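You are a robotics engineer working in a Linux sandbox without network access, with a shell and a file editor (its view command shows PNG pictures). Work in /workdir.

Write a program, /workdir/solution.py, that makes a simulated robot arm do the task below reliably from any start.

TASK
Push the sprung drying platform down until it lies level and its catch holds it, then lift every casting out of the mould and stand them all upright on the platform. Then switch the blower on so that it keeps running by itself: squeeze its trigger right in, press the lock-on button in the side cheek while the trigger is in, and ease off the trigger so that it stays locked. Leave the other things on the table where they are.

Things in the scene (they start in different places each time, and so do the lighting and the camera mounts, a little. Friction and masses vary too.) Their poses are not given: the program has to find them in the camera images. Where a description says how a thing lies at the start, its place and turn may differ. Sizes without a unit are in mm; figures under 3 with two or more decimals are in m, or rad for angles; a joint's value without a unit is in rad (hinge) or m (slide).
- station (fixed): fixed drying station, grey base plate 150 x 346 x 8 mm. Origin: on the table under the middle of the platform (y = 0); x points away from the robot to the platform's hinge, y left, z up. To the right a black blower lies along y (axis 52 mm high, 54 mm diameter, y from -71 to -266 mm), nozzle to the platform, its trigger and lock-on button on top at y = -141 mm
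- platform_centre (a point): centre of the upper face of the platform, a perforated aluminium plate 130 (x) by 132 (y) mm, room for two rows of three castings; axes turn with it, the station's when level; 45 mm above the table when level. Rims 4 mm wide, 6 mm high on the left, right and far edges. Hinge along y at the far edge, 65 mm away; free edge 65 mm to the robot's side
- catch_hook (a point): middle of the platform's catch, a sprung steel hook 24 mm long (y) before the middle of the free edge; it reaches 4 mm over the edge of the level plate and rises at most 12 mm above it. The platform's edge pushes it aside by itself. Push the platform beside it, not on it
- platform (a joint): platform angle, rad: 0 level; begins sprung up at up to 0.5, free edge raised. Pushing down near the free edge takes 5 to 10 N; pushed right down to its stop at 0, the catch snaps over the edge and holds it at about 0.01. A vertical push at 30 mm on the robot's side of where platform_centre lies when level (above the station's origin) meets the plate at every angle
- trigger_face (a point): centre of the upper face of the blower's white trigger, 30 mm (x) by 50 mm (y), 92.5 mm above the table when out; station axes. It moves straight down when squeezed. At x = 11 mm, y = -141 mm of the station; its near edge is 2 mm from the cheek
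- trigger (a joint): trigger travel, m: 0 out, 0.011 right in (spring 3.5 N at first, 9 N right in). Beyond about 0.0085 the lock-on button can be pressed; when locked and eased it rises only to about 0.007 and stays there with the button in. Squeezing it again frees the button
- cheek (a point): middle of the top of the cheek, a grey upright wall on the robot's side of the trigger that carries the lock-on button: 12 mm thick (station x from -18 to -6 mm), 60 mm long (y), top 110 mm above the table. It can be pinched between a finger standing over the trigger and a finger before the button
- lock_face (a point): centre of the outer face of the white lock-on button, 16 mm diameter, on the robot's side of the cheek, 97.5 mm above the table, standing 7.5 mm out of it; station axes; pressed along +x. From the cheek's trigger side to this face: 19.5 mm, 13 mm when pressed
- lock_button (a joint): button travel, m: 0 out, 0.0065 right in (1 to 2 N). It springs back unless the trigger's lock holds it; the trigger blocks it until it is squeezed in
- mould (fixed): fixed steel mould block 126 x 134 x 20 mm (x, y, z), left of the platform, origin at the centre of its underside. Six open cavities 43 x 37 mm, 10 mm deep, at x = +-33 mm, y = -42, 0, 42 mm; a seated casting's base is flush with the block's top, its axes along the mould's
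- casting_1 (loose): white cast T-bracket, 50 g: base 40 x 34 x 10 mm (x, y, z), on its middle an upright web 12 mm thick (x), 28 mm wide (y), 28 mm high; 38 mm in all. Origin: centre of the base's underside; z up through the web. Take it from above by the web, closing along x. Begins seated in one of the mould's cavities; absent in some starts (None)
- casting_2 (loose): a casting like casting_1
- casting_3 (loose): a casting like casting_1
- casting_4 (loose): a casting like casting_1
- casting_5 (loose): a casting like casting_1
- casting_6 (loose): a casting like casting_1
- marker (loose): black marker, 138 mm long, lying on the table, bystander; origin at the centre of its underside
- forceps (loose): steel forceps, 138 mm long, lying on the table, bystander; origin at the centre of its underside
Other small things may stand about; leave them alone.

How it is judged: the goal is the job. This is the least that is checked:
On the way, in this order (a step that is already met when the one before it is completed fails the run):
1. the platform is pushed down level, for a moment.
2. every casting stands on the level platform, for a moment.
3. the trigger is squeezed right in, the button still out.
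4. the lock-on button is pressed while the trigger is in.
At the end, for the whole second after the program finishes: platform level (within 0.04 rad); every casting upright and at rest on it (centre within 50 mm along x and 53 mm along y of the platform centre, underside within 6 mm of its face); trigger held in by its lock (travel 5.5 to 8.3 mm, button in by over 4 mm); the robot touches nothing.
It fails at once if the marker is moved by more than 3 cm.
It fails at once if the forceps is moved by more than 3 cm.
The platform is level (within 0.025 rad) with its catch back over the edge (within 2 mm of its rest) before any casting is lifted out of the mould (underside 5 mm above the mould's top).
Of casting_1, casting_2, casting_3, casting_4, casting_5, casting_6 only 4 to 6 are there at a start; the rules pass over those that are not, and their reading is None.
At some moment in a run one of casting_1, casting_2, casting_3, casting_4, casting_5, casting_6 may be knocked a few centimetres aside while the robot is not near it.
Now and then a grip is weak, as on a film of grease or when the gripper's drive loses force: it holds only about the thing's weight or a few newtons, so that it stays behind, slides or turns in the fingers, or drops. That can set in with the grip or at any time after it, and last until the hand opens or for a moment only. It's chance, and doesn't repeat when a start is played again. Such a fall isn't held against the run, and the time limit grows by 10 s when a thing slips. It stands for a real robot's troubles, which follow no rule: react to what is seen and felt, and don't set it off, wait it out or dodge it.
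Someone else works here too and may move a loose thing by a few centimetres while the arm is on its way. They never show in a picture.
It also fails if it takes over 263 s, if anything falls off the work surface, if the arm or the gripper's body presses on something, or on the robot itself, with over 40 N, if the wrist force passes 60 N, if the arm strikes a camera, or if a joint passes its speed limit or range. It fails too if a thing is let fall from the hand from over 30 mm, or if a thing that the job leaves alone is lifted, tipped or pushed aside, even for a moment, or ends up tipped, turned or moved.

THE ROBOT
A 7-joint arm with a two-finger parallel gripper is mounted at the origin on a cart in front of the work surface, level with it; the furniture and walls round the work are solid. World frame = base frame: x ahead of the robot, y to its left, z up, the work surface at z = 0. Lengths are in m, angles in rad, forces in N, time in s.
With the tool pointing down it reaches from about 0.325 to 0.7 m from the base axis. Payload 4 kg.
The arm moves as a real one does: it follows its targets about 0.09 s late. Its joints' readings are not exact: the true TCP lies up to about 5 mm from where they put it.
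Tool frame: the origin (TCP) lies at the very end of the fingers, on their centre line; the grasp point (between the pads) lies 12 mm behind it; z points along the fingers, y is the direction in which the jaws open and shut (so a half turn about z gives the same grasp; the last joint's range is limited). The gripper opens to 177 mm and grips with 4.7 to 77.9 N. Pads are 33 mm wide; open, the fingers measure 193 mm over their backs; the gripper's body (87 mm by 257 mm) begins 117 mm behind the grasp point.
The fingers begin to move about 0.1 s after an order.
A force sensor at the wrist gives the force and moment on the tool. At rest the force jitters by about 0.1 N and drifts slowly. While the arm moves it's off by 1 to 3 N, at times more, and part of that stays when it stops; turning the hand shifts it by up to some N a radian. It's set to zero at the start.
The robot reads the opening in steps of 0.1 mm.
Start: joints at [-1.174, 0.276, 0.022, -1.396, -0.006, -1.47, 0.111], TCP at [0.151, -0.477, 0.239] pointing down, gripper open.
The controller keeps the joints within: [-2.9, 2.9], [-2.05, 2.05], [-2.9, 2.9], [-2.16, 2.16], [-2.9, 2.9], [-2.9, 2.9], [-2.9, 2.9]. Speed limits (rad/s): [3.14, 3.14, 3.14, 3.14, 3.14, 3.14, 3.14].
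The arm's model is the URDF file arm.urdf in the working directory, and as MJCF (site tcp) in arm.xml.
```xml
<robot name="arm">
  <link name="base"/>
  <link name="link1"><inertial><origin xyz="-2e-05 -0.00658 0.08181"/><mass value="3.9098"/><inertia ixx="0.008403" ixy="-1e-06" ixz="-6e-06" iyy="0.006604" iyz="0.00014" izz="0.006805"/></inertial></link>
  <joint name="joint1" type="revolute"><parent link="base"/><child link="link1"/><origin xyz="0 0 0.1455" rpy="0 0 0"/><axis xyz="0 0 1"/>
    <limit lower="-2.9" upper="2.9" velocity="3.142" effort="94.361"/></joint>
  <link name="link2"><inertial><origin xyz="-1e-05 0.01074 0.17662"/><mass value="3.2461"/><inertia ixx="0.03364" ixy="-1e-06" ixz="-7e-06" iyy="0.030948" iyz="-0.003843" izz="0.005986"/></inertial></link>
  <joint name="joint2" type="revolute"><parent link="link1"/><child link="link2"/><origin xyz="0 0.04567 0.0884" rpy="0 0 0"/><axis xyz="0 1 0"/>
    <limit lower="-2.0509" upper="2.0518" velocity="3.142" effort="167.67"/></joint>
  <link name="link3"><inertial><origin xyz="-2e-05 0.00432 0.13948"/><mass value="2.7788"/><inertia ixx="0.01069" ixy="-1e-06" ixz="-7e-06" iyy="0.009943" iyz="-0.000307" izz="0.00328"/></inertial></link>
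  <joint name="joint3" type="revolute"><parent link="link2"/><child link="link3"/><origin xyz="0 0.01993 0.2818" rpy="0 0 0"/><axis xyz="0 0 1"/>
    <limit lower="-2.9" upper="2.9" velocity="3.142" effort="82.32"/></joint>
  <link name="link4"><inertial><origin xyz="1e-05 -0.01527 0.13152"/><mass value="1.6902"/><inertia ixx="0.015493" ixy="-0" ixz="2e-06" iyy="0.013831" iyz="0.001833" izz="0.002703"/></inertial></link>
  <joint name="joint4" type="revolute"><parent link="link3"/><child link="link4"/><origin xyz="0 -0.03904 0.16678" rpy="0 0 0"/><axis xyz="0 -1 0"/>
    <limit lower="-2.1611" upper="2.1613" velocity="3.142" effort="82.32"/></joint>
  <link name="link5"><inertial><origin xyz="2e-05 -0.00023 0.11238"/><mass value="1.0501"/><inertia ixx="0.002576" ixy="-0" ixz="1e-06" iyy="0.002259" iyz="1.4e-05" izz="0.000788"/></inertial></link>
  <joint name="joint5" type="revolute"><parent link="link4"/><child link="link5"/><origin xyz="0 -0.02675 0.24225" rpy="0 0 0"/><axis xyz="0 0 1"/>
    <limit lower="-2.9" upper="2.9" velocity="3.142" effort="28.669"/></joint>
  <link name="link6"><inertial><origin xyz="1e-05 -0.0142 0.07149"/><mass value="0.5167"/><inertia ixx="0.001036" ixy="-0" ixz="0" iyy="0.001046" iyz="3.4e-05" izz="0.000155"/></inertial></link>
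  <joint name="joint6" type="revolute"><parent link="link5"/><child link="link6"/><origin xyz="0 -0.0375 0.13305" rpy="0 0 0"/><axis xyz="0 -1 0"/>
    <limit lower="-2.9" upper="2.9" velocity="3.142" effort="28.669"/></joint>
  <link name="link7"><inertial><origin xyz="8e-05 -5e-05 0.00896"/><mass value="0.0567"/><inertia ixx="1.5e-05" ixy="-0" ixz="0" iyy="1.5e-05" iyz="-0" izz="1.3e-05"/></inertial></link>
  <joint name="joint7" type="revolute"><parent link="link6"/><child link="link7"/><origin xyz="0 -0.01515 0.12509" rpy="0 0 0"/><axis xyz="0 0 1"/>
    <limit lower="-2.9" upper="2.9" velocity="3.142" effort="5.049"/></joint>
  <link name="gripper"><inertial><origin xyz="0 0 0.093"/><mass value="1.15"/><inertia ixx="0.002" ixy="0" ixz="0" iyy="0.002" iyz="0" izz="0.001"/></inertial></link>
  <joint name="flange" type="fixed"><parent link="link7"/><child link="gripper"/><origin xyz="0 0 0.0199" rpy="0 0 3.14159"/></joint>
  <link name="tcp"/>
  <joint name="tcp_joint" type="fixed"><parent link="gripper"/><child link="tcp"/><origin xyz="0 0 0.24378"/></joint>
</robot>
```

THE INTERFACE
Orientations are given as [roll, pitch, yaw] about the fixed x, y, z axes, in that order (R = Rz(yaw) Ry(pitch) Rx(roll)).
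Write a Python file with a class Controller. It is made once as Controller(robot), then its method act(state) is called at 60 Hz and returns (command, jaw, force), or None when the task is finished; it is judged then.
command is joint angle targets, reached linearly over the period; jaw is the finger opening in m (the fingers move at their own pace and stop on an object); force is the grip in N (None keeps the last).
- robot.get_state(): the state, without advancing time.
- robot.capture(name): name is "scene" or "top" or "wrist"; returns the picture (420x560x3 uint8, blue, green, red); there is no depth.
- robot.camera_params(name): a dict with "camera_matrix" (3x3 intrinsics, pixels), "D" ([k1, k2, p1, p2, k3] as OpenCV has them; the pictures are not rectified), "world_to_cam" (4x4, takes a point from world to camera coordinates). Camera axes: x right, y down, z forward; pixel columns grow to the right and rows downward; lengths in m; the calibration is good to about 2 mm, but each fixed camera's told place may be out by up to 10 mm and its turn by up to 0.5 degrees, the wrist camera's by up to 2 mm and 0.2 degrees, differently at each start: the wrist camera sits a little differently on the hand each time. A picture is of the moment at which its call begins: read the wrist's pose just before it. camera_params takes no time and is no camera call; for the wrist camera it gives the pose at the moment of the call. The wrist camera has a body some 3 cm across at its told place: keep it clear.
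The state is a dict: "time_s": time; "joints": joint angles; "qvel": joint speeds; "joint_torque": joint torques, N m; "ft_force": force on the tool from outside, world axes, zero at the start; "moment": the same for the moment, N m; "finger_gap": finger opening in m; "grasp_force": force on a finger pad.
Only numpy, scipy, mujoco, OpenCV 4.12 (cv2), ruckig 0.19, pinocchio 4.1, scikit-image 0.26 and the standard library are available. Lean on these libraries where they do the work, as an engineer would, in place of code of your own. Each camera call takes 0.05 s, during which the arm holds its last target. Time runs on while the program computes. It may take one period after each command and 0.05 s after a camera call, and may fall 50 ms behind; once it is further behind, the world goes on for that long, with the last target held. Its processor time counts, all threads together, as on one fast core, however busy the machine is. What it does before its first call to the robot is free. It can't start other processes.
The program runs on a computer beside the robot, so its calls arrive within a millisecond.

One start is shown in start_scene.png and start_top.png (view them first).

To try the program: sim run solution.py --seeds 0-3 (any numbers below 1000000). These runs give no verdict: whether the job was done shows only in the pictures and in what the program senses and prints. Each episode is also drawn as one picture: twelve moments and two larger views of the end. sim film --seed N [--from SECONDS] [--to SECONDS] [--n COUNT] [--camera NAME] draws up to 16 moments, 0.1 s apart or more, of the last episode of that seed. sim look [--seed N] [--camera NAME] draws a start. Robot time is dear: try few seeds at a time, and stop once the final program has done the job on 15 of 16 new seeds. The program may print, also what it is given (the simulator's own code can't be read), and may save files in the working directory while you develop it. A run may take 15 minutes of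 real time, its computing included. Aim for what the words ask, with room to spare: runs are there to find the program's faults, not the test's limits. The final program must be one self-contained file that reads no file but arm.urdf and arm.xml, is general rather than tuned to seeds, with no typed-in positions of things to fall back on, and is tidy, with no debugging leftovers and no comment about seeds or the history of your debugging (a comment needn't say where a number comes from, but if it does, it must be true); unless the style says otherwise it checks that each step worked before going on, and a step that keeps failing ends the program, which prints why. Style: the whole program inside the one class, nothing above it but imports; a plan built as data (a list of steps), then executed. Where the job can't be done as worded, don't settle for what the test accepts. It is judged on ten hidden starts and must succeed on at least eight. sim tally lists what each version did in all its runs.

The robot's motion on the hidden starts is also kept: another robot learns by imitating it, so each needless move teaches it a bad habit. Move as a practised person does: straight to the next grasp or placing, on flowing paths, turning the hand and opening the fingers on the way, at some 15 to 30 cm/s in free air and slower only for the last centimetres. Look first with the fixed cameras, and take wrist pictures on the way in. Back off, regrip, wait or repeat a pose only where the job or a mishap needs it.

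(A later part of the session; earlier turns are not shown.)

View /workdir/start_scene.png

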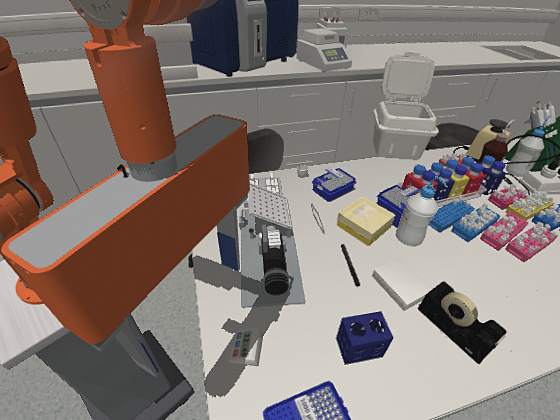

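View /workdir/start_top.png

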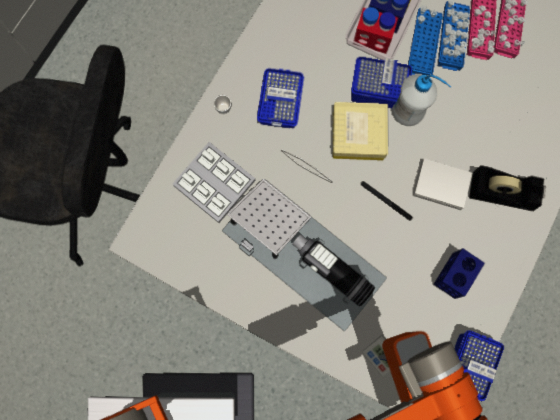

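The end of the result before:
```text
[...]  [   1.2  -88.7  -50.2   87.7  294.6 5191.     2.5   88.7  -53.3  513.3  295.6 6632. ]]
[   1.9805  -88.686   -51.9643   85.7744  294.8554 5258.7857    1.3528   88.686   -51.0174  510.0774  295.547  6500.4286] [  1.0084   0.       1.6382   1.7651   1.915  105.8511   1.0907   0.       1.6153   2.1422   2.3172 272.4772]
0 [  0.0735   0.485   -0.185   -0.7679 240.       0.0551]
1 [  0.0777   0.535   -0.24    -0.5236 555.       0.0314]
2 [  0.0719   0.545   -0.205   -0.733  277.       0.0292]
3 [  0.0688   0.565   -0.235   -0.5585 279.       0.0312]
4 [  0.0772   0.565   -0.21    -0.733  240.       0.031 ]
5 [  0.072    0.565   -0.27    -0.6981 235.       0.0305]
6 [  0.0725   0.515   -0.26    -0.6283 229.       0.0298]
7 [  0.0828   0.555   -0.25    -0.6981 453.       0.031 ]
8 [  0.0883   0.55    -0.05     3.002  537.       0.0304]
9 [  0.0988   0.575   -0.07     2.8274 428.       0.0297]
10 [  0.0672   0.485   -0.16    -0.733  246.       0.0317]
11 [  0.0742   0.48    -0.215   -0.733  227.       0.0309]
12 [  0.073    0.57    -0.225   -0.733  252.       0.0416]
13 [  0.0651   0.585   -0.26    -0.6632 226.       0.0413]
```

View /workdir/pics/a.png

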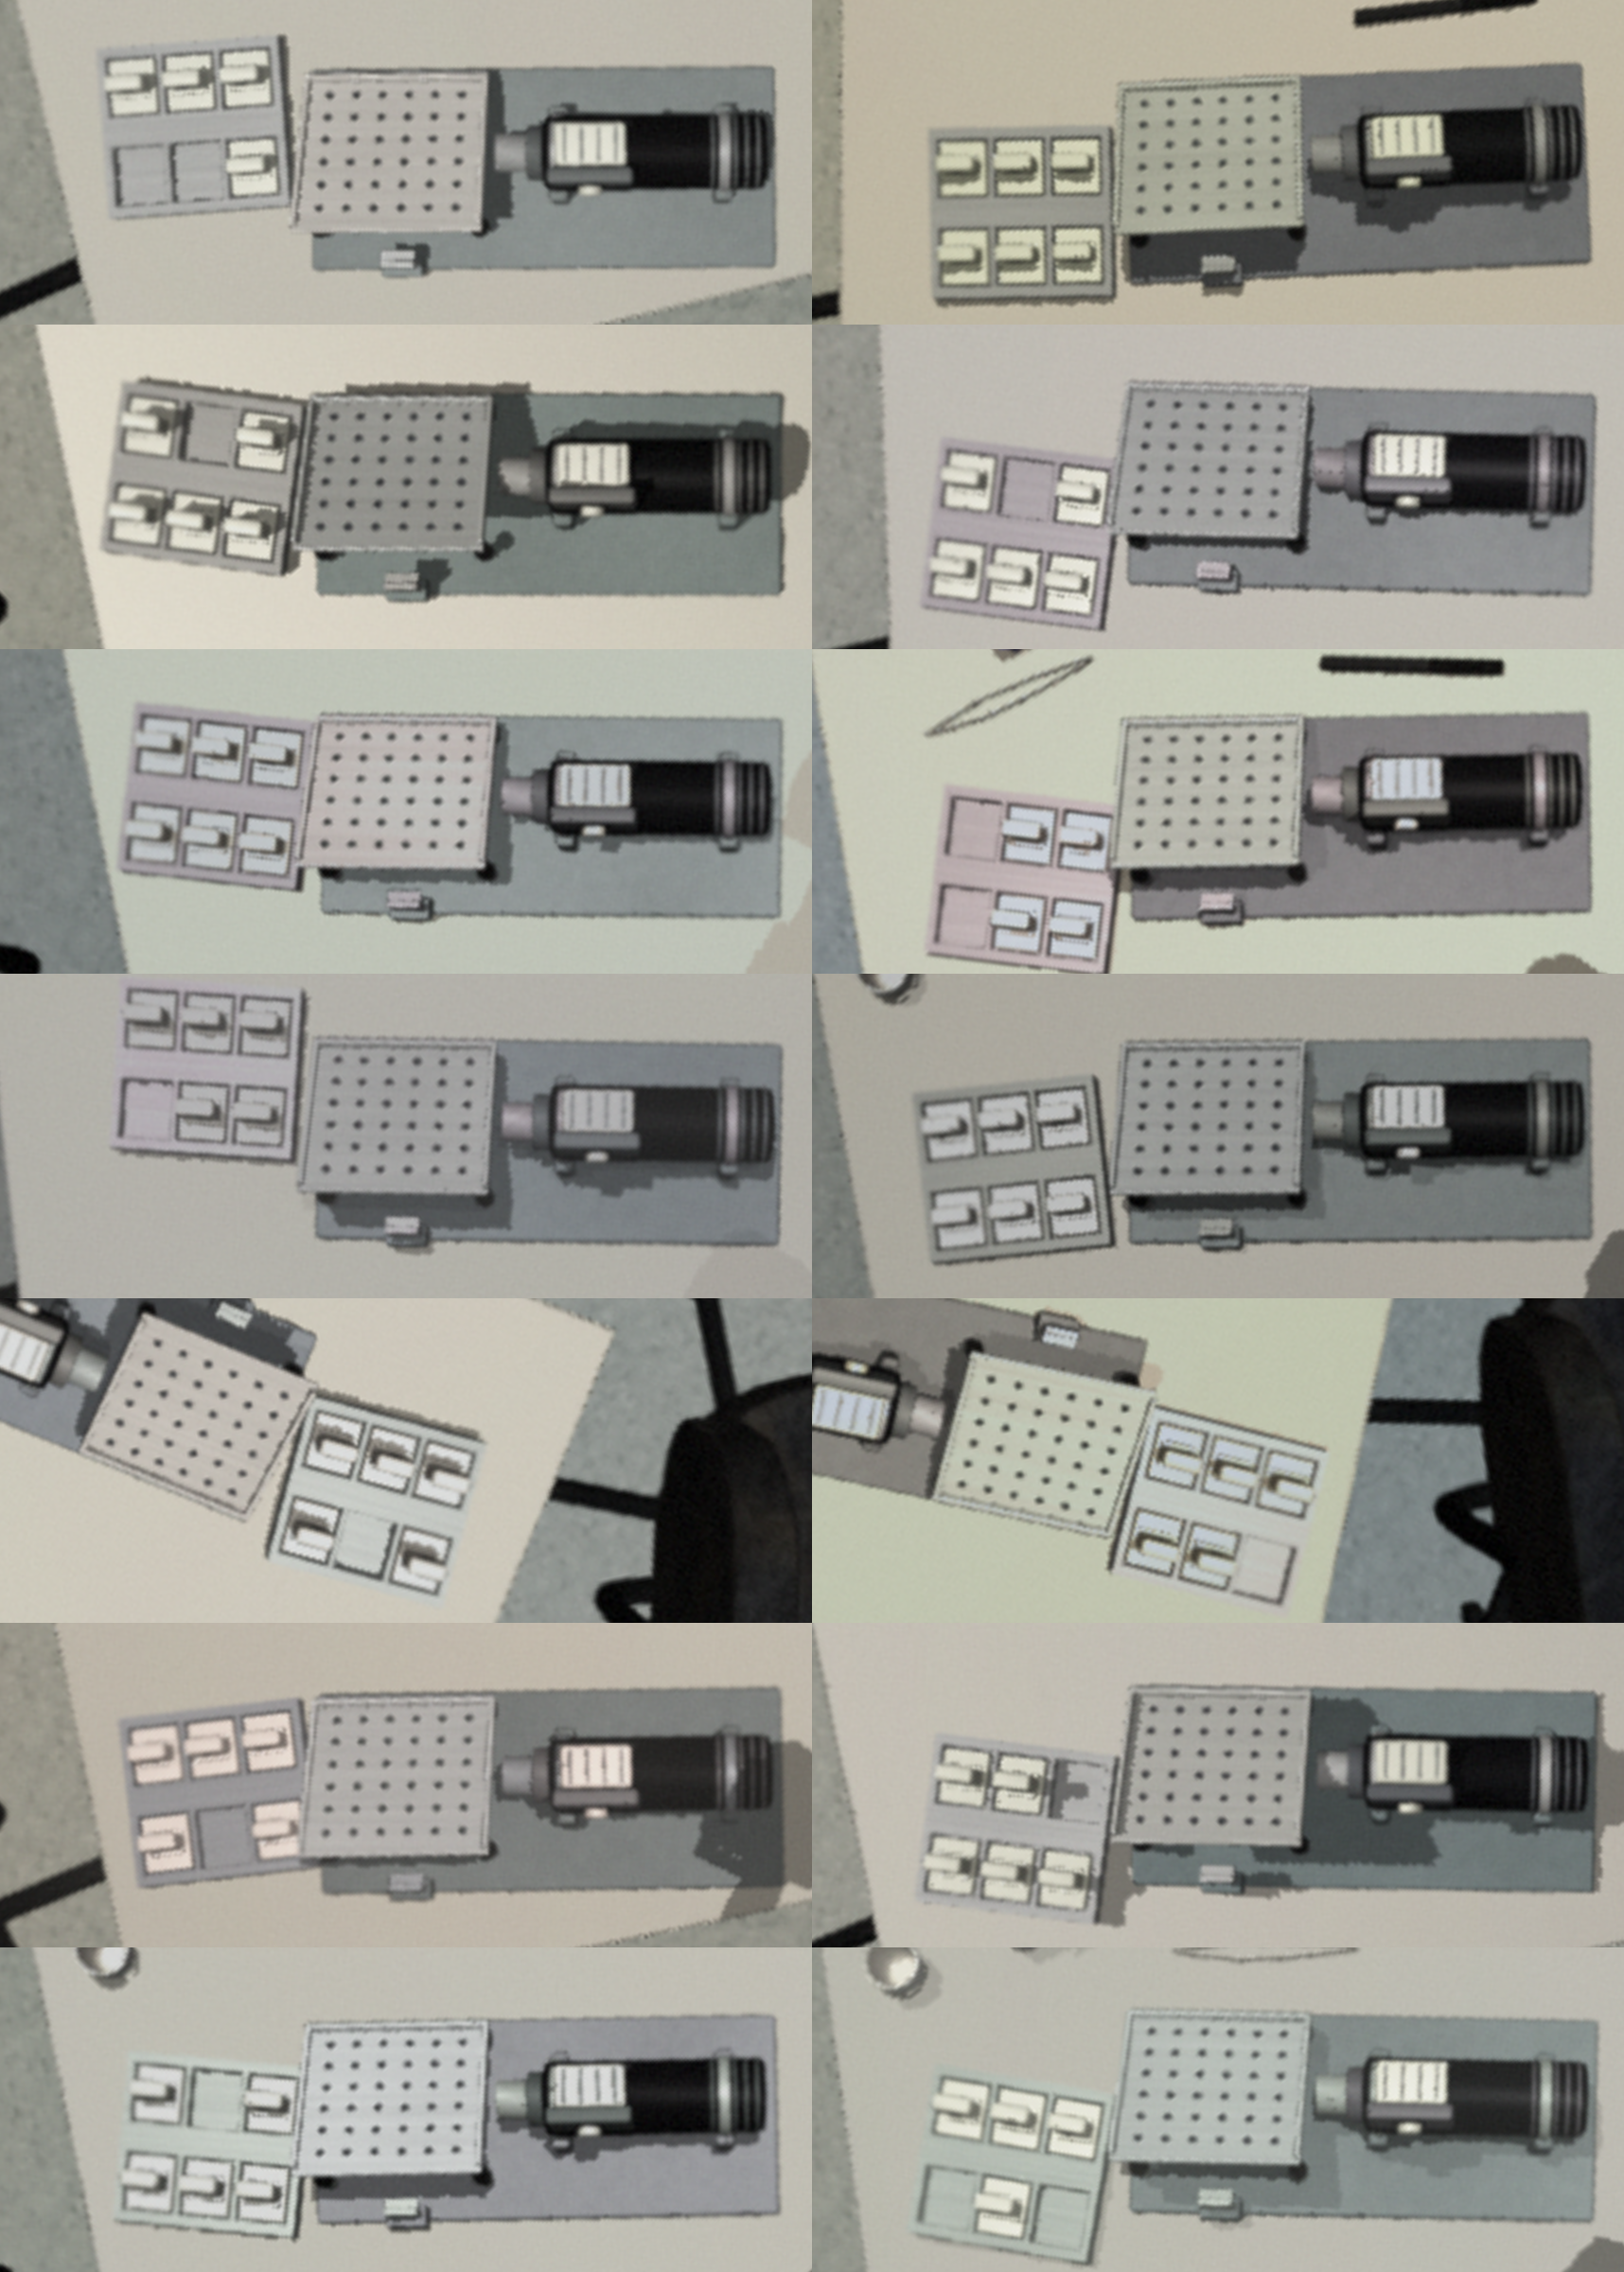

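```bash
cd /workdir; rm dev/per.py; cat > dev/a_head.py <<'E'
import itertools
from types import SimpleNamespace

import cv2
import mujoco
import numpy as np
from ruckig import InputParameter, Ruckig, Trajectory
from scipy.optimize import least_squares
from scipy.spatial import cKDTree
from scipy.spatial.transform import Rotation


class Controller:
    """Latches the drying platform, loads the castings onto it and locks the blower on.

    The plan is a list of steps. Each step is a generator that yields once per control
    period and raises StepFailed when its check fails. Poses are 4x4 matrices; units are SI.
    """

    class StepFailed(Exception):
        """A step did not have its effect; the message says why."""

    DT = 1 / 60
    FAST, NEAR, CREEP = 0.28, 0.10, 0.02
    ACCELERATION, JERK = 1.0, 8.0

    # Station, in its own frame.
    DECK_Z, HINGE_X, RIM_HEIGHT = 0.045, 0.065, 0.006
    HOLES = np.array([(0.019 * (i - 2.5), 0.019 * (j - 2.5)) for i in range(6) for j in range(6)])
    SLOTS = [(x, y) for y in (-0.040, 0.0, 0.040) for x in (-0.027, 0.027)]
    TRIGGER_Y, TRIGGER_Z, TRIGGER_TRAVEL, CHEEK_Z = -0.141, 0.0925, 0.011, 0.110
    PINCH_X, PINCH_GAP = -0.0125, 0.013

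    # Mould and casting; a box is (lower corner, upper corner).
    MOULD_Z, SEAT_Z = 0.020, 0.010
    CAVITIES = [(x, y) for y in (-0.042, 0.0, 0.042) for x in (-0.033, 0.033)]
    BASE = np.array([(-0.020, -0.017, 0.0), (0.020, 0.017, 0.010)])
    WEB = np.array([(-0.006, -0.014, 0.010), (0.006, 0.014, 0.038)])
    GRIP_Z = 0.017
    OPEN = 0.044

    def __init__(self, robot):
        cv2.setNumThreads(1)
        self.robot = robot
        self.model = mujoco.MjModel.from_xml_path("arm.xml")
        self.data = mujoco.MjData(self.model)
        self.samples = np.random.default_rng(0).uniform(-1, 1, (400, 6))
        self.samples[0] = 0
        self.casting_edges = self.make_casting_edges()
        self.state = self.joints = self.target = self.goal = None
        self.strokes = []
        self.jaw, self.force = self.OPEN, 25.0
        self.station = self.mould = None
        self.tilt = 0.0
        self.castings = []
        self.runner = self.execute(self.make_plan())

    def act(self, state):
        self.state = state
        if self.joints is None:
            self.joints = np.array(state["joints"])
            self.goal = np.zeros(6)
            self.target = self.goal = self.to_vector(self.hand())
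        if next(self.runner, "finished") == "finished":
            return None
        self.advance()
        return self.joints.copy(), self.jaw, self.force

E
cat > dev/d_motion.py <<'E'
    # ------------------------------------------------------------------ motion

    def forward(self, joints):
        self.data.qpos[:] = joints
        mujoco.mj_kinematics(self.model, self.data)
        pose = np.eye(4)
        pose[:3, :3] = self.data.site_xmat[0].reshape(3, 3)
        pose[:3, 3] = self.data.site_xpos[0]
        return pose

    def hand(self):
        """The tool's pose by the joint readings."""
        return self.forward(self.state["joints"])

    def to_vector(self, pose):
        """Tool pose as position, turn about the vertical, and lean about world x and y."""
        axis = np.cross((0, 0, -1), pose[:3, 2])
        lean = axis / np.sinc(np.arccos(np.clip(-pose[2, 2], -1, 1)) / np.pi)
        ahead = Rotation.from_rotvec(-lean).apply(pose[:3, 0])
        bearing = np.arctan2(pose[1, 3], pose[0, 3])
        turn = bearing + self.wrap(np.arctan2(ahead[1], ahead[0]) - bearing)
        return np.r_[pose[:3, 3], turn, lean[:2]]

    def to_pose(self, vector):
        pose = self.frame(*vector[:4], roll=np.pi)
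        pose[:3, :3] = Rotation.from_rotvec((*vector[4:], 0)).as_matrix() @ pose[:3, :3]
        return pose

    def inverse(self, pose, joints, rounds):
        """Damped Newton steps towards a tool pose; joint 3 is held, which keeps the elbow up."""
        jacobian = np.zeros((6, 7))
        for _ in range(rounds):
            now = self.forward(joints)
            mujoco.mj_comPos(self.model, self.data)
            mujoco.mj_jacSite(self.model, self.data, jacobian[:3], jacobian[3:], 0)
            jacobian[:, 2] = 0
            turn = Rotation.from_matrix(pose[:3, :3] @ now[:3, :3].T).as_rotvec()
            error = np.r_[pose[:3, 3] - now[:3, 3], turn]
            step = jacobian.T @ np.linalg.solve(jacobian @ jacobian.T + 1e-4 * np.eye(6), error)
            joints = np.clip(joints + np.clip(step, -0.3, 0.3), *(0.98 * self.model.jnt_range.T))
        return joints

    def go(self, pose, speed):
        """Start a straight stroke from the last goal. Strokes that overlap in time add up,
        which rounds the corner between them."""
        delta = self.to_vector(pose) - self.goal
        length = max(np.linalg.norm(delta[:3]), 0.2 * abs(delta[3]),
                     0.35 * np.linalg.norm(delta[4:]), 1e-5)
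        request, profile = InputParameter(1), Trajectory(1)
        request.target_position, request.max_velocity = [length], [speed]
        request.max_acceleration, request.max_jerk = [self.ACCELERATION], [self.JERK]
        Ruckig(1).calculate(request, profile)
        self.strokes.append(SimpleNamespace(profile=profile, direction=delta / length,
                                            length=length, left=length, time=0.0))
        self.goal = self.goal + delta

    def advance(self):
        """Move the joint targets one period along the running strokes."""
        for stroke in self.strokes:
            stroke.time += self.DT
            stroke.left = stroke.length - stroke.profile.at_time(stroke.time)[0][0]
        self.strokes = [s for s in self.strokes if s.time < s.profile.duration]
        self.target = self.goal - sum(s.left * s.direction for s in self.strokes)
        step = self.inverse(self.to_pose(self.target), self.joints, 2) - self.joints
        self.joints = self.joints + step / max(1.0, np.abs(step).max() / (2.4 * self.DT))

    def follow(self, blend=0.0, stop=None):
        """Run until `blend` metres of path are left; halt and return True if stop() comes first."""
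        while sum(s.left for s in self.strokes) > blend:
            if stop and stop():
                self.strokes, self.goal = [], self.target
                return True
            yield
        return False

    def move(self, pose, speed, blend=0.0, stop=None):
        self.go(pose, speed)
        return (yield from self.follow(blend, stop))

    def wait(self, seconds, until=None):
        for _ in range(round(seconds / self.DT)):
            if until and until():
                return
            yield

    def set_jaw(self, opening, force):
        """Drive the fingers until they arrive or stand still against something."""
        self.jaw, self.force = opening, force
        gaps = []
        while len(gaps) < 90 and abs(self.state["finger_gap"] - opening) > 0.001:
            gaps.append(self.state["finger_gap"])
            if len(gaps) > 14 and np.ptp(gaps[-5:]) < 0.00025:
                return
            yield

    def upward_force(self):
        return self.state["ft_force"][2]

    # ---------------------------------------------------------------- geometry

    @staticmethod
    def frame(x=0.0, y=0.0, z=0.0, yaw=0.0, pitch=0.0, roll=0.0):
        pose = np.eye(4)
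        pose[:3, :3] = pinocchio.rpy.rpyToMatrix(float(roll), float(pitch), float(yaw))
        pose[:3, 3] = x, y, z
        return pose

    @staticmethod
    def apply(pose, points):
        return np.asarray(points) @ pose[:3, :3].T + pose[:3, 3]

    @staticmethod
    def local(pose, points):
        return (np.asarray(points) - pose[:3, 3]) @ pose[:3, :3]

    @staticmethod
    def wrap(angle):
        return (angle + np.pi) % (2 * np.pi) - np.pi

    @staticmethod
    def at_height(pose, z):
        pose = pose.copy()
        pose[2, 3] = z
        return pose

    @staticmethod
    def grid(*axes):
        return np.stack(np.meshgrid(*axes, indexing="ij"), -1).reshape(-1, len(axes))

    def down(self, base, x, y, z):
        """Tool pose at a point of `base`: pointing down, closing along x, camera towards -y."""
        return base @ self.frame(x, y, z, yaw=-np.pi / 2, roll=np.pi)
E
sed -i 's/^import numpy as np/import numpy as np\nimport pinocchio/' dev/a_head.py
cat > dev/c_vision.py <<'E'
    # ------------------------------------------------------------------ vision

    def look(self, camera):
        """Take a picture and work out its edge directions."""
        state = self.robot.get_state()
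        params = self.robot.camera_params(camera)
        return self.make_view(camera, params, self.robot.capture(camera), state)

    def make_view(self, camera, params, image, state):
        to_camera = np.asarray(params["world_to_cam"])
        view = SimpleNamespace(K=np.asarray(params["camera_matrix"]), D=params["D"], image=image,
                               to_camera=to_camera, eye=np.linalg.inv(to_camera)[:3, 3],
                               hand=self.forward(state["joints"]),
                               clear=np.zeros(image.shape[:2], np.uint8))
        view.clear[3:-3, 3:-3] = 1
        if camera == "wrist":
            half = state["finger_gap"] / 2
            finger = np.r_[self.grid((-0.015, 0.015), (half - 0.002, half + 0.008), (0.001,)),
                           self.grid((-0.017, 0.017), (half - 0.001, half + 0.014), (-0.129,))]
            body = self.grid((-0.04, 0.020), (-0.1, 0.1), (-0.125,))
            for part in (finger, finger * (1, -1, 1), body):
                outline = self.project(view, self.apply(view.hand, part)).astype(np.int32)
                cv2.fillConvexPoly(view.clear, cv2.convexHull(outline), 0)

        # Logarithms make an edge as strong in shadow as in light; tint counts more than brightness.
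        logs = cv2.log(cv2.GaussianBlur(image.astype(np.float32), (0, 0), 0.7) + 8)
        view.grey = cv2.transform(logs, np.full((1, 3), 1 / 3))
        tint = cv2.transform(logs, np.array([(1.4, 0, -1.4), (-0.8, 1.6, -0.8)]))
        layers = cv2.merge([view.grey, cv2.GaussianBlur(tint, (0, 0), 1.3)])
        gx, gy = (cv2.Scharr(layers, -1, d, 1 - d, scale=1 / 32) for d in (1, 0))
        xx, yy, xy = (cv2.GaussianBlur(cv2.transform(a, np.ones((1, 3))), (0, 0), 0.7)
                      for a in (gx * gx, gy * gy, gx * gy))
        scale = cv2.dilate(xx + yy, np.ones((4, 4))[:3, :3]) + self.EPS ** 2
        view.sharp = cv2.merge([(xx - yy) / scale, 2 * xy / scale])
        view.soft = cv2.GaussianBlur(view.sharp, (0, 0), 1.5)
        return view

    EPS = 0.008

    def project(self, view, points):
        local = self.apply(view.to_camera, points)
        flat = local[..., :2] / local[..., 2:]
        r2 = flat[..., :1] ** 2 + flat[..., 1:] ** 2
        k1, k2, _, _, k3 = view.D
        return flat * (1 + r2 * (k1 + r2 * (k2 + r2 * k3))) * view.K.diagonal()[:2] + view.K[:2, 2]

    @staticmethod
    def sample(picture, pixels):
        """Values of a picture at an (m, n, 2) array of pixel positions; zero outside it."""
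        return cv2.remap(picture, pixels.astype(np.float32), None, cv2.INTER_LINEAR)

    @staticmethod
    def line(start, end, spacing=0.003):
        """Points along an edge, short of its rounded corners, as rows of (position, direction)."""
        span = np.subtract(end, start)
        length = np.linalg.norm(span)
        along = np.linspace(0.0025, length - 0.0025, max(2, int(length / spacing)))[:, None]
        return np.c_[start + along * span / length, np.ones_like(along) * span / length]

    def rectangle(self, x, y, z, size_x, size_y, spacing=0.003):
        corners = [(x + a * size_x / 2, y + b * size_y / 2, z)
                   for a, b in ((-1, -1), (1, -1), (1, 1), (-1, 1))]
        return np.vstack([self.line(corners[i - 1], corners[i], spacing) for i in range(4)])

    def make_casting_edges(self):
        edges = []
        for low, high in (self.BASE, self.WEB):
            size = high - low - 0.0006
            edges.append(self.rectangle(0, 0, high[2] - 0.0004, *size[:2]))
            edges += [self.line((x, y, low[2]), (x, y, high[2]), 0.005)
                      for x in (low[0] + 0.0004, high[0] - 0.0004) for y in (low[1] + 0.0004, high[1] - 0.0004)]
        return np.vstack(edges + [self.rectangle(0, 0, 0.0004, 0.0394, 0.0334, 0.005)])

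    def hidden(self, view, points, solids):
        """Which points lie behind or inside one of the solids, each a (pose, box)."""
        result = np.zeros(len(points), bool)
        for pose, (low, high) in solids:
            eye = self.local(pose, view.eye)
            ray = self.local(pose, points) - eye + 1e-12
            a, b = (low + 0.001 - eye) / ray, (high - 0.001 - eye) / ray
            enter, leave = np.minimum(a, b).max(1), np.maximum(a, b).min(1)
            result |= (enter < leave) & (enter < 1)
        return result

    def match(self, view, edges, pose, shifts, own=(), others=(), soft=False):
        """How well the picture's edges agree with a model's, for small shifts of its pose.

        A shift is (x, y, z, turn about x, y, z) in world axes. Returns the summed
        agreement (1 at most per point) for each shift, and the number of points in sight.
        """
        points = self.apply(pose, edges[:, :3])
        pixels = self.project(view, points)
        seen = self.sample(view.clear, pixels[None])[0] > 0
        seen &= ~self.hidden(view, points, [(pose, box) for box in own] + list(others))
        if not seen.any():
            return np.zeros(len(shifts)), 0
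        points, pixels = points[seen], pixels[seen]
        slope = (self.project(view, points + 1e-4 * np.eye(3)[:, None]) - pixels) / 1e-4
        arm = (points - pose[:3, 3]).T[..., None]
        swing = arm[[1, 2, 0]] * slope[[2, 0, 1]] - arm[[2, 0, 1]] * slope[[1, 2, 0]]
        along = np.einsum("na,anp->pn", edges[seen, 3:] @ pose[:3, :3].T, slope)
        angle = 2 * np.arctan2(along[1], along[0])
        moved = pixels.ravel() + shifts @ np.r_[slope, swing].reshape(6, -1)
        found = self.sample(view.soft if soft else view.sharp, moved.reshape(len(shifts), -1, 2))
        wanted = -np.c_[np.cos(angle), np.sin(angle)].astype(np.float32)
        return found.reshape(len(shifts), -1) @ wanted.ravel(), len(points)

    def best_shift(self, views, edges, pose, shifts, **options):
        results = [self.match(view, edges, pose, shifts, **options) for view in views]
        count = sum(n for _, n in results)
        scores = sum(total for total, _ in results) / (count + 5)
        shift = shifts[scores.argmax()]
        pose = pose.copy()
        pose[:3, :3] = pinocchio.exp3(shift[3:]) @ pose[:3, :3]
        pose[:3, 3] += shift[:3]
        return SimpleNamespace(pose=pose, score=scores.max(), count=count)

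    def fit(self, views, edges, pose, reach, rounds=4, **options):
        """Slide an edge model onto the pictures, searching ever closer round the best pose."""
        for i in range(rounds):
            result = self.best_shift(views, edges, pose, self.samples * reach * 0.5 ** i,
                                     soft=i == 0, **options)
            pose = result.pose
        return result

    def sweep(self, reach, step):
        """Shifts that cover a level square."""
        line = np.arange(-reach, reach + step / 2, step)
        return self.grid(line, line, *[[0]] * 4)

    def guess_station(self, view):
        """Rough station pose: a field of dots with a white trigger and black barrel to its right."""
        high, low = view.image.max(2).astype(np.float32), view.image.min(2).astype(np.float32)
        bright = np.percentile(high, 75)
        strokes = np.ones((1, 5)), np.ones((5, 1)), np.eye(5), np.eye(5)[::-1]
        dots = np.min([cv2.morphologyEx(view.grey, cv2.MORPH_BLACKHAT, k.astype(np.uint8))
                       for k in strokes], 0) > 0.12
        dots &= cv2.blur(low, (5, 5)) > np.maximum(0.7 * cv2.blur(high, (5, 5)), 0.3 * bright)
        dots, black, white = (cv2.GaussianBlur(mask.astype(np.float32), (0, 0), blur) for mask, blur
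                              in ((dots, 14), (high < 0.35 * bright, 6), (low > 0.55 * bright, 4)))
        places = self.grid(np.arange(0, 0.8, 0.008), np.arange(-0.8, 0.8, 0.008), [0.075])
        density = self.sample(dots, self.project(view, places)[None])[0]
        keep = density >= 0.6 * density.max()
        places, density = places[keep], density[keep]
        yaws = np.arctan2(places[:, 1], places[:, 0]) + np.arange(-1.2, 1.2, 0.03)[:, None]
        right = np.stack([np.sin(yaws), -np.cos(yaws), 0 * yaws], -1)
        scores = (density * self.sample(black, self.project(view, places + 0.2 * right))
                  * self.sample(white, self.project(view, places - self.TRIGGER_Y * right)))
        i, j = np.unravel_index(scores.argmax(), scores.shape)
        return self.frame(*places[j, :2], 0, yaws[i, j])

    def fit_platform(self, view, station, reach, tilts):
        """Fit the hole pattern; returns the station's pose, the tilt and the number of holes matched."""
        size = 0.0056 * view.K[0, 0] / self.apply(view.to_camera, self.apply(station, (0, 0, 0.06)))[2]
        kernel = cv2.getStructuringElement(cv2.MORPH_RECT, (2 * int(0.7 * size + 1.5) + 1,) * 2)
        dark = cv2.morphologyEx(view.grey, cv2.MORPH_BLACKHAT, kernel)
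        dark = (dark > np.maximum(0.15, 0.5 * cv2.dilate(dark, kernel))) * view.clear
        _, _, stats, centres = cv2.connectedComponentsWithStats(dark)
        width, height, area = stats[:, 2:].T
        spots = centres[(np.maximum(width, height) < 1.4 * size + 2) & (area > 0.3 * size ** 2)
                        & (area > 0.55 * width * height)]
        if len(spots) < 8:
            return station, 0.0, 0
        tree = cKDTree(spots)

        def pixels(x, y, yaw, tilt, z=0.0):
            hinge = station @ self.frame(x, y, z, yaw) @ self.frame(self.HINGE_X, 0, self.DECK_Z, pitch=tilt)
            return self.project(view, self.apply(hinge, np.c_[self.HOLES - (self.HINGE_X, 0), np.zeros(36)]))

        nearness = np.zeros(dark.shape, np.float32)
        nearness[tuple(spots.round().astype(int).T[::-1])] = 1
        nearness = cv2.GaussianBlur(nearness, (0, 0), 0.45 * size)
        shifts, trials = self.sweep(reach, 0.003)[:, :2], []
        for yaw, tilt in itertools.product(np.linspace(-3, 3, 5) * reach, tilts):
            start = pixels(0, 0, yaw, tilt)
            slope = np.array([pixels(0.01, 0, yaw, tilt), pixels(0, 0.01, yaw, tilt)]) - start
            votes = self.sample(nearness, start + np.tensordot(shifts / 0.01, slope, 1)).sum(1)
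            trials.append((votes.max(), *shifts[votes.argmax()], yaw, tilt))
        best = np.r_[max(trials)[1:], 0]
        for limit in (size, 0.4 * size):
            distance, index = tree.query(pixels(*best))
            near = distance < limit
            if near.sum() < 8:
                return station, 0.0, 0
            best = least_squares(lambda p: np.r_[(pixels(*p)[near] - spots[index[near]]).ravel(), p[4] * self.ZW],
                                 best, method="lm", max_nfev=30).x
        return station @ self.frame(best[0], best[1], best[4], best[2]), best[3], near.sum()

    ZW = 1e5

    def mould_edges(self):
        cavities = [self.rectangle(x, y, self.MOULD_Z, 0.042, 0.036, 0.005) for x, y in self.CAVITIES]
        return np.vstack(cavities + [self.rectangle(0, 0, self.MOULD_Z, 0.126, 0.134, 0.004)])

    def find_mould(self, view):
        edges = self.mould_edges()
        trials = [self.best_shift([view], edges, self.station @ self.frame(0, 0.17, 0, yaw),
                                  self.sweep(0.075, 0.003), soft=False)
                  for yaw in np.arange(-0.4, 0.41, 0.04)]
        trials.sort(key=lambda t: -t.score)
        return max((self.fit([view], edges, t.pose, (0.003, 0.003, 0, 0, 0, 0.03)) for t in trials[:4]), key=lambda t: t.score)

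E
cat > dev/b_plan.py <<'E'
    def make_plan(self): return []
    def execute(self,p): yield
E
cat > dev/build.sh <<'E'
cd /workdir; cat dev/a_head.py dev/b_plan.py dev/c_vision.py dev/d_motion.py > solution.py
E
sh dev/build.sh
cat >> dev/c.py <<'E'
import sys,time;sys.path.insert(0,'/workdir')
def draw(C,v,items,sc=3,crop=None):
    im=cv2.resize((255*(v.image/255.)**.75).astype(np.uint8),None,fx=sc,fy=sc,interpolation=cv2.INTER_CUBIC)
    for e,T,col,*own in items:
        P=C.apply(T,e[:,:3])
        if own: P=P[~C.hidden(v,P,[(T,b) for b in own[0]])]
        for p in C.project(v,P): cv2.circle(im,tuple(int(a) for a in (p+.5)*sc),1,col,-1)
    if crop is not None:
        p=C.project(v,crop[0])*sc;im=cv2.getRectSubPix(im,crop[1],(float(p[0]),float(p[1])))
    return im
def tile(ims,n,f='pics/a.png'):
    ims=list(ims)+[0*ims[0]]*(-len(ims)%n);cv2.imwrite(f,np.vstack([np.hstack(ims[i:i+n]) for i in range(0,len(ims),n)]))
E
cat > dev/m2.py <<'E'
from c import *
from solution import Controller
C=Controller(None);out=[]
for i in range(14):
    d=pickle.load(open('dev/start%d.pkl'%i,'rb'));t=[time.time()]
    v=C.make_view('top',*d['top'],d['state']);t+=[time.time()]
    g=C.guess_station(v);t+=[time.time()]
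    C.station,tilt,n=C.fit_platform(v,g,.03,np.arange(0,.51,.1));t+=[time.time()]
    m=C.find_mould(v);t+=[time.time()]
    web=C.casting_edges[C.casting_edges[:,2]>.011]
    sc=[C.fit([v],web,m.pose@C.frame(x,y,.01),(.001,.001,0,0,0,0),2,own=[C.WEB]).score for x,y in C.CAVITIES]
    print(i,n,round(tilt,3),round(m.score,2),C.local(C.station,m.pose[:3,3]),np.array(sc).round(2),np.diff(t))
    out.append(draw(C,v,[(C.mould_edges(),m.pose,(0,0,255))],4,(m.pose[:3,3],(400,400))))
tile(out,5)
E
python dev/m2.py
```

View /workdir/pics/a.png

```text
0 36 0.497 0.44 [0.0297 0.1522 0.    ] [ 0.27  0.21 -0.02  0.21 -0.07  0.2 ] [0.023  0.0265 0.0131 0.1902]
1 36 0.508 0.5 [-0.0181  0.148   0.    ] [0.22 0.14 0.2  0.15 0.19 0.12] [0.0109 0.0282 0.0138 0.2104]
2 36 0.493 0.42 [0.0079 0.1524 0.    ] [ 0.22  0.28  0.18 -0.17  0.3   0.27] [0.0102 0.0271 0.0134 0.1961]
3 36 0.493 0.44 [-0.0441  0.1452  0.    ] [ 0.2   0.18  0.24 -0.03  0.22  0.19] [0.0103 0.0263 0.0126 0.1995]
4 36 0.513 0.43 [0.0083 0.143  0.    ] [0.25 0.21 0.25 0.23 0.24 0.21] [0.0104 0.0262 0.0134 0.2049]
5 36 0.512 0.44 [-0.0425  0.1465  0.    ] [ 0.26  0.2   0.27  0.2  -0.14 -0.12] [0.01   0.0265 0.0128 0.1859]
6 36 0.49 0.45 [0.0491 0.1498 0.    ] [ 0.18  0.1   0.19  0.13 -0.01  0.17] [0.0101 0.0266 0.0132 0.1993]
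7 36 0.493 0.46 [-0.0194  0.1546  0.    ] [0.18 0.11 0.2  0.14 0.21 0.14] [0.0123 0.0256 0.0125 0.1968]
8 36 0.498 0.45 [0.0226 0.1541 0.    ] [0.15 0.12 0.17 0.07 0.14 0.15] [0.0109 0.0265 0.0129 0.1965]
9 36 0.499 0.47 [0.0378 0.1463 0.    ] [ 0.24  0.11  0.27  0.17  0.21 -0.04] [0.011  0.0266 0.0126 0.2118]
10 36 0.51 0.5 [0.0001 0.143  0.    ] [ 0.27  0.21 -0.14  0.25  0.29  0.25] [0.0098 0.0271 0.0125 0.1954]
11 36 0.502 0.38 [-0.0357  0.1549  0.    ] [0.24 0.09 0.25 0.3  0.29 0.32] [0.0131 0.0329 0.023  0.2733]
12 36 0.504 0.41 [-0.013  0.145  0.   ] [ 0.29  0.17  0.26 -0.09  0.26  0.2 ] [0.0141 0.0353 0.0212 0.2801]
13 36 0.493 0.42 [-0.042   0.1525  0.    ] [-0.03  0.2   0.21  0.19 -0.08  0.22] [0.0136 0.0357 0.0214 0.2988]
```

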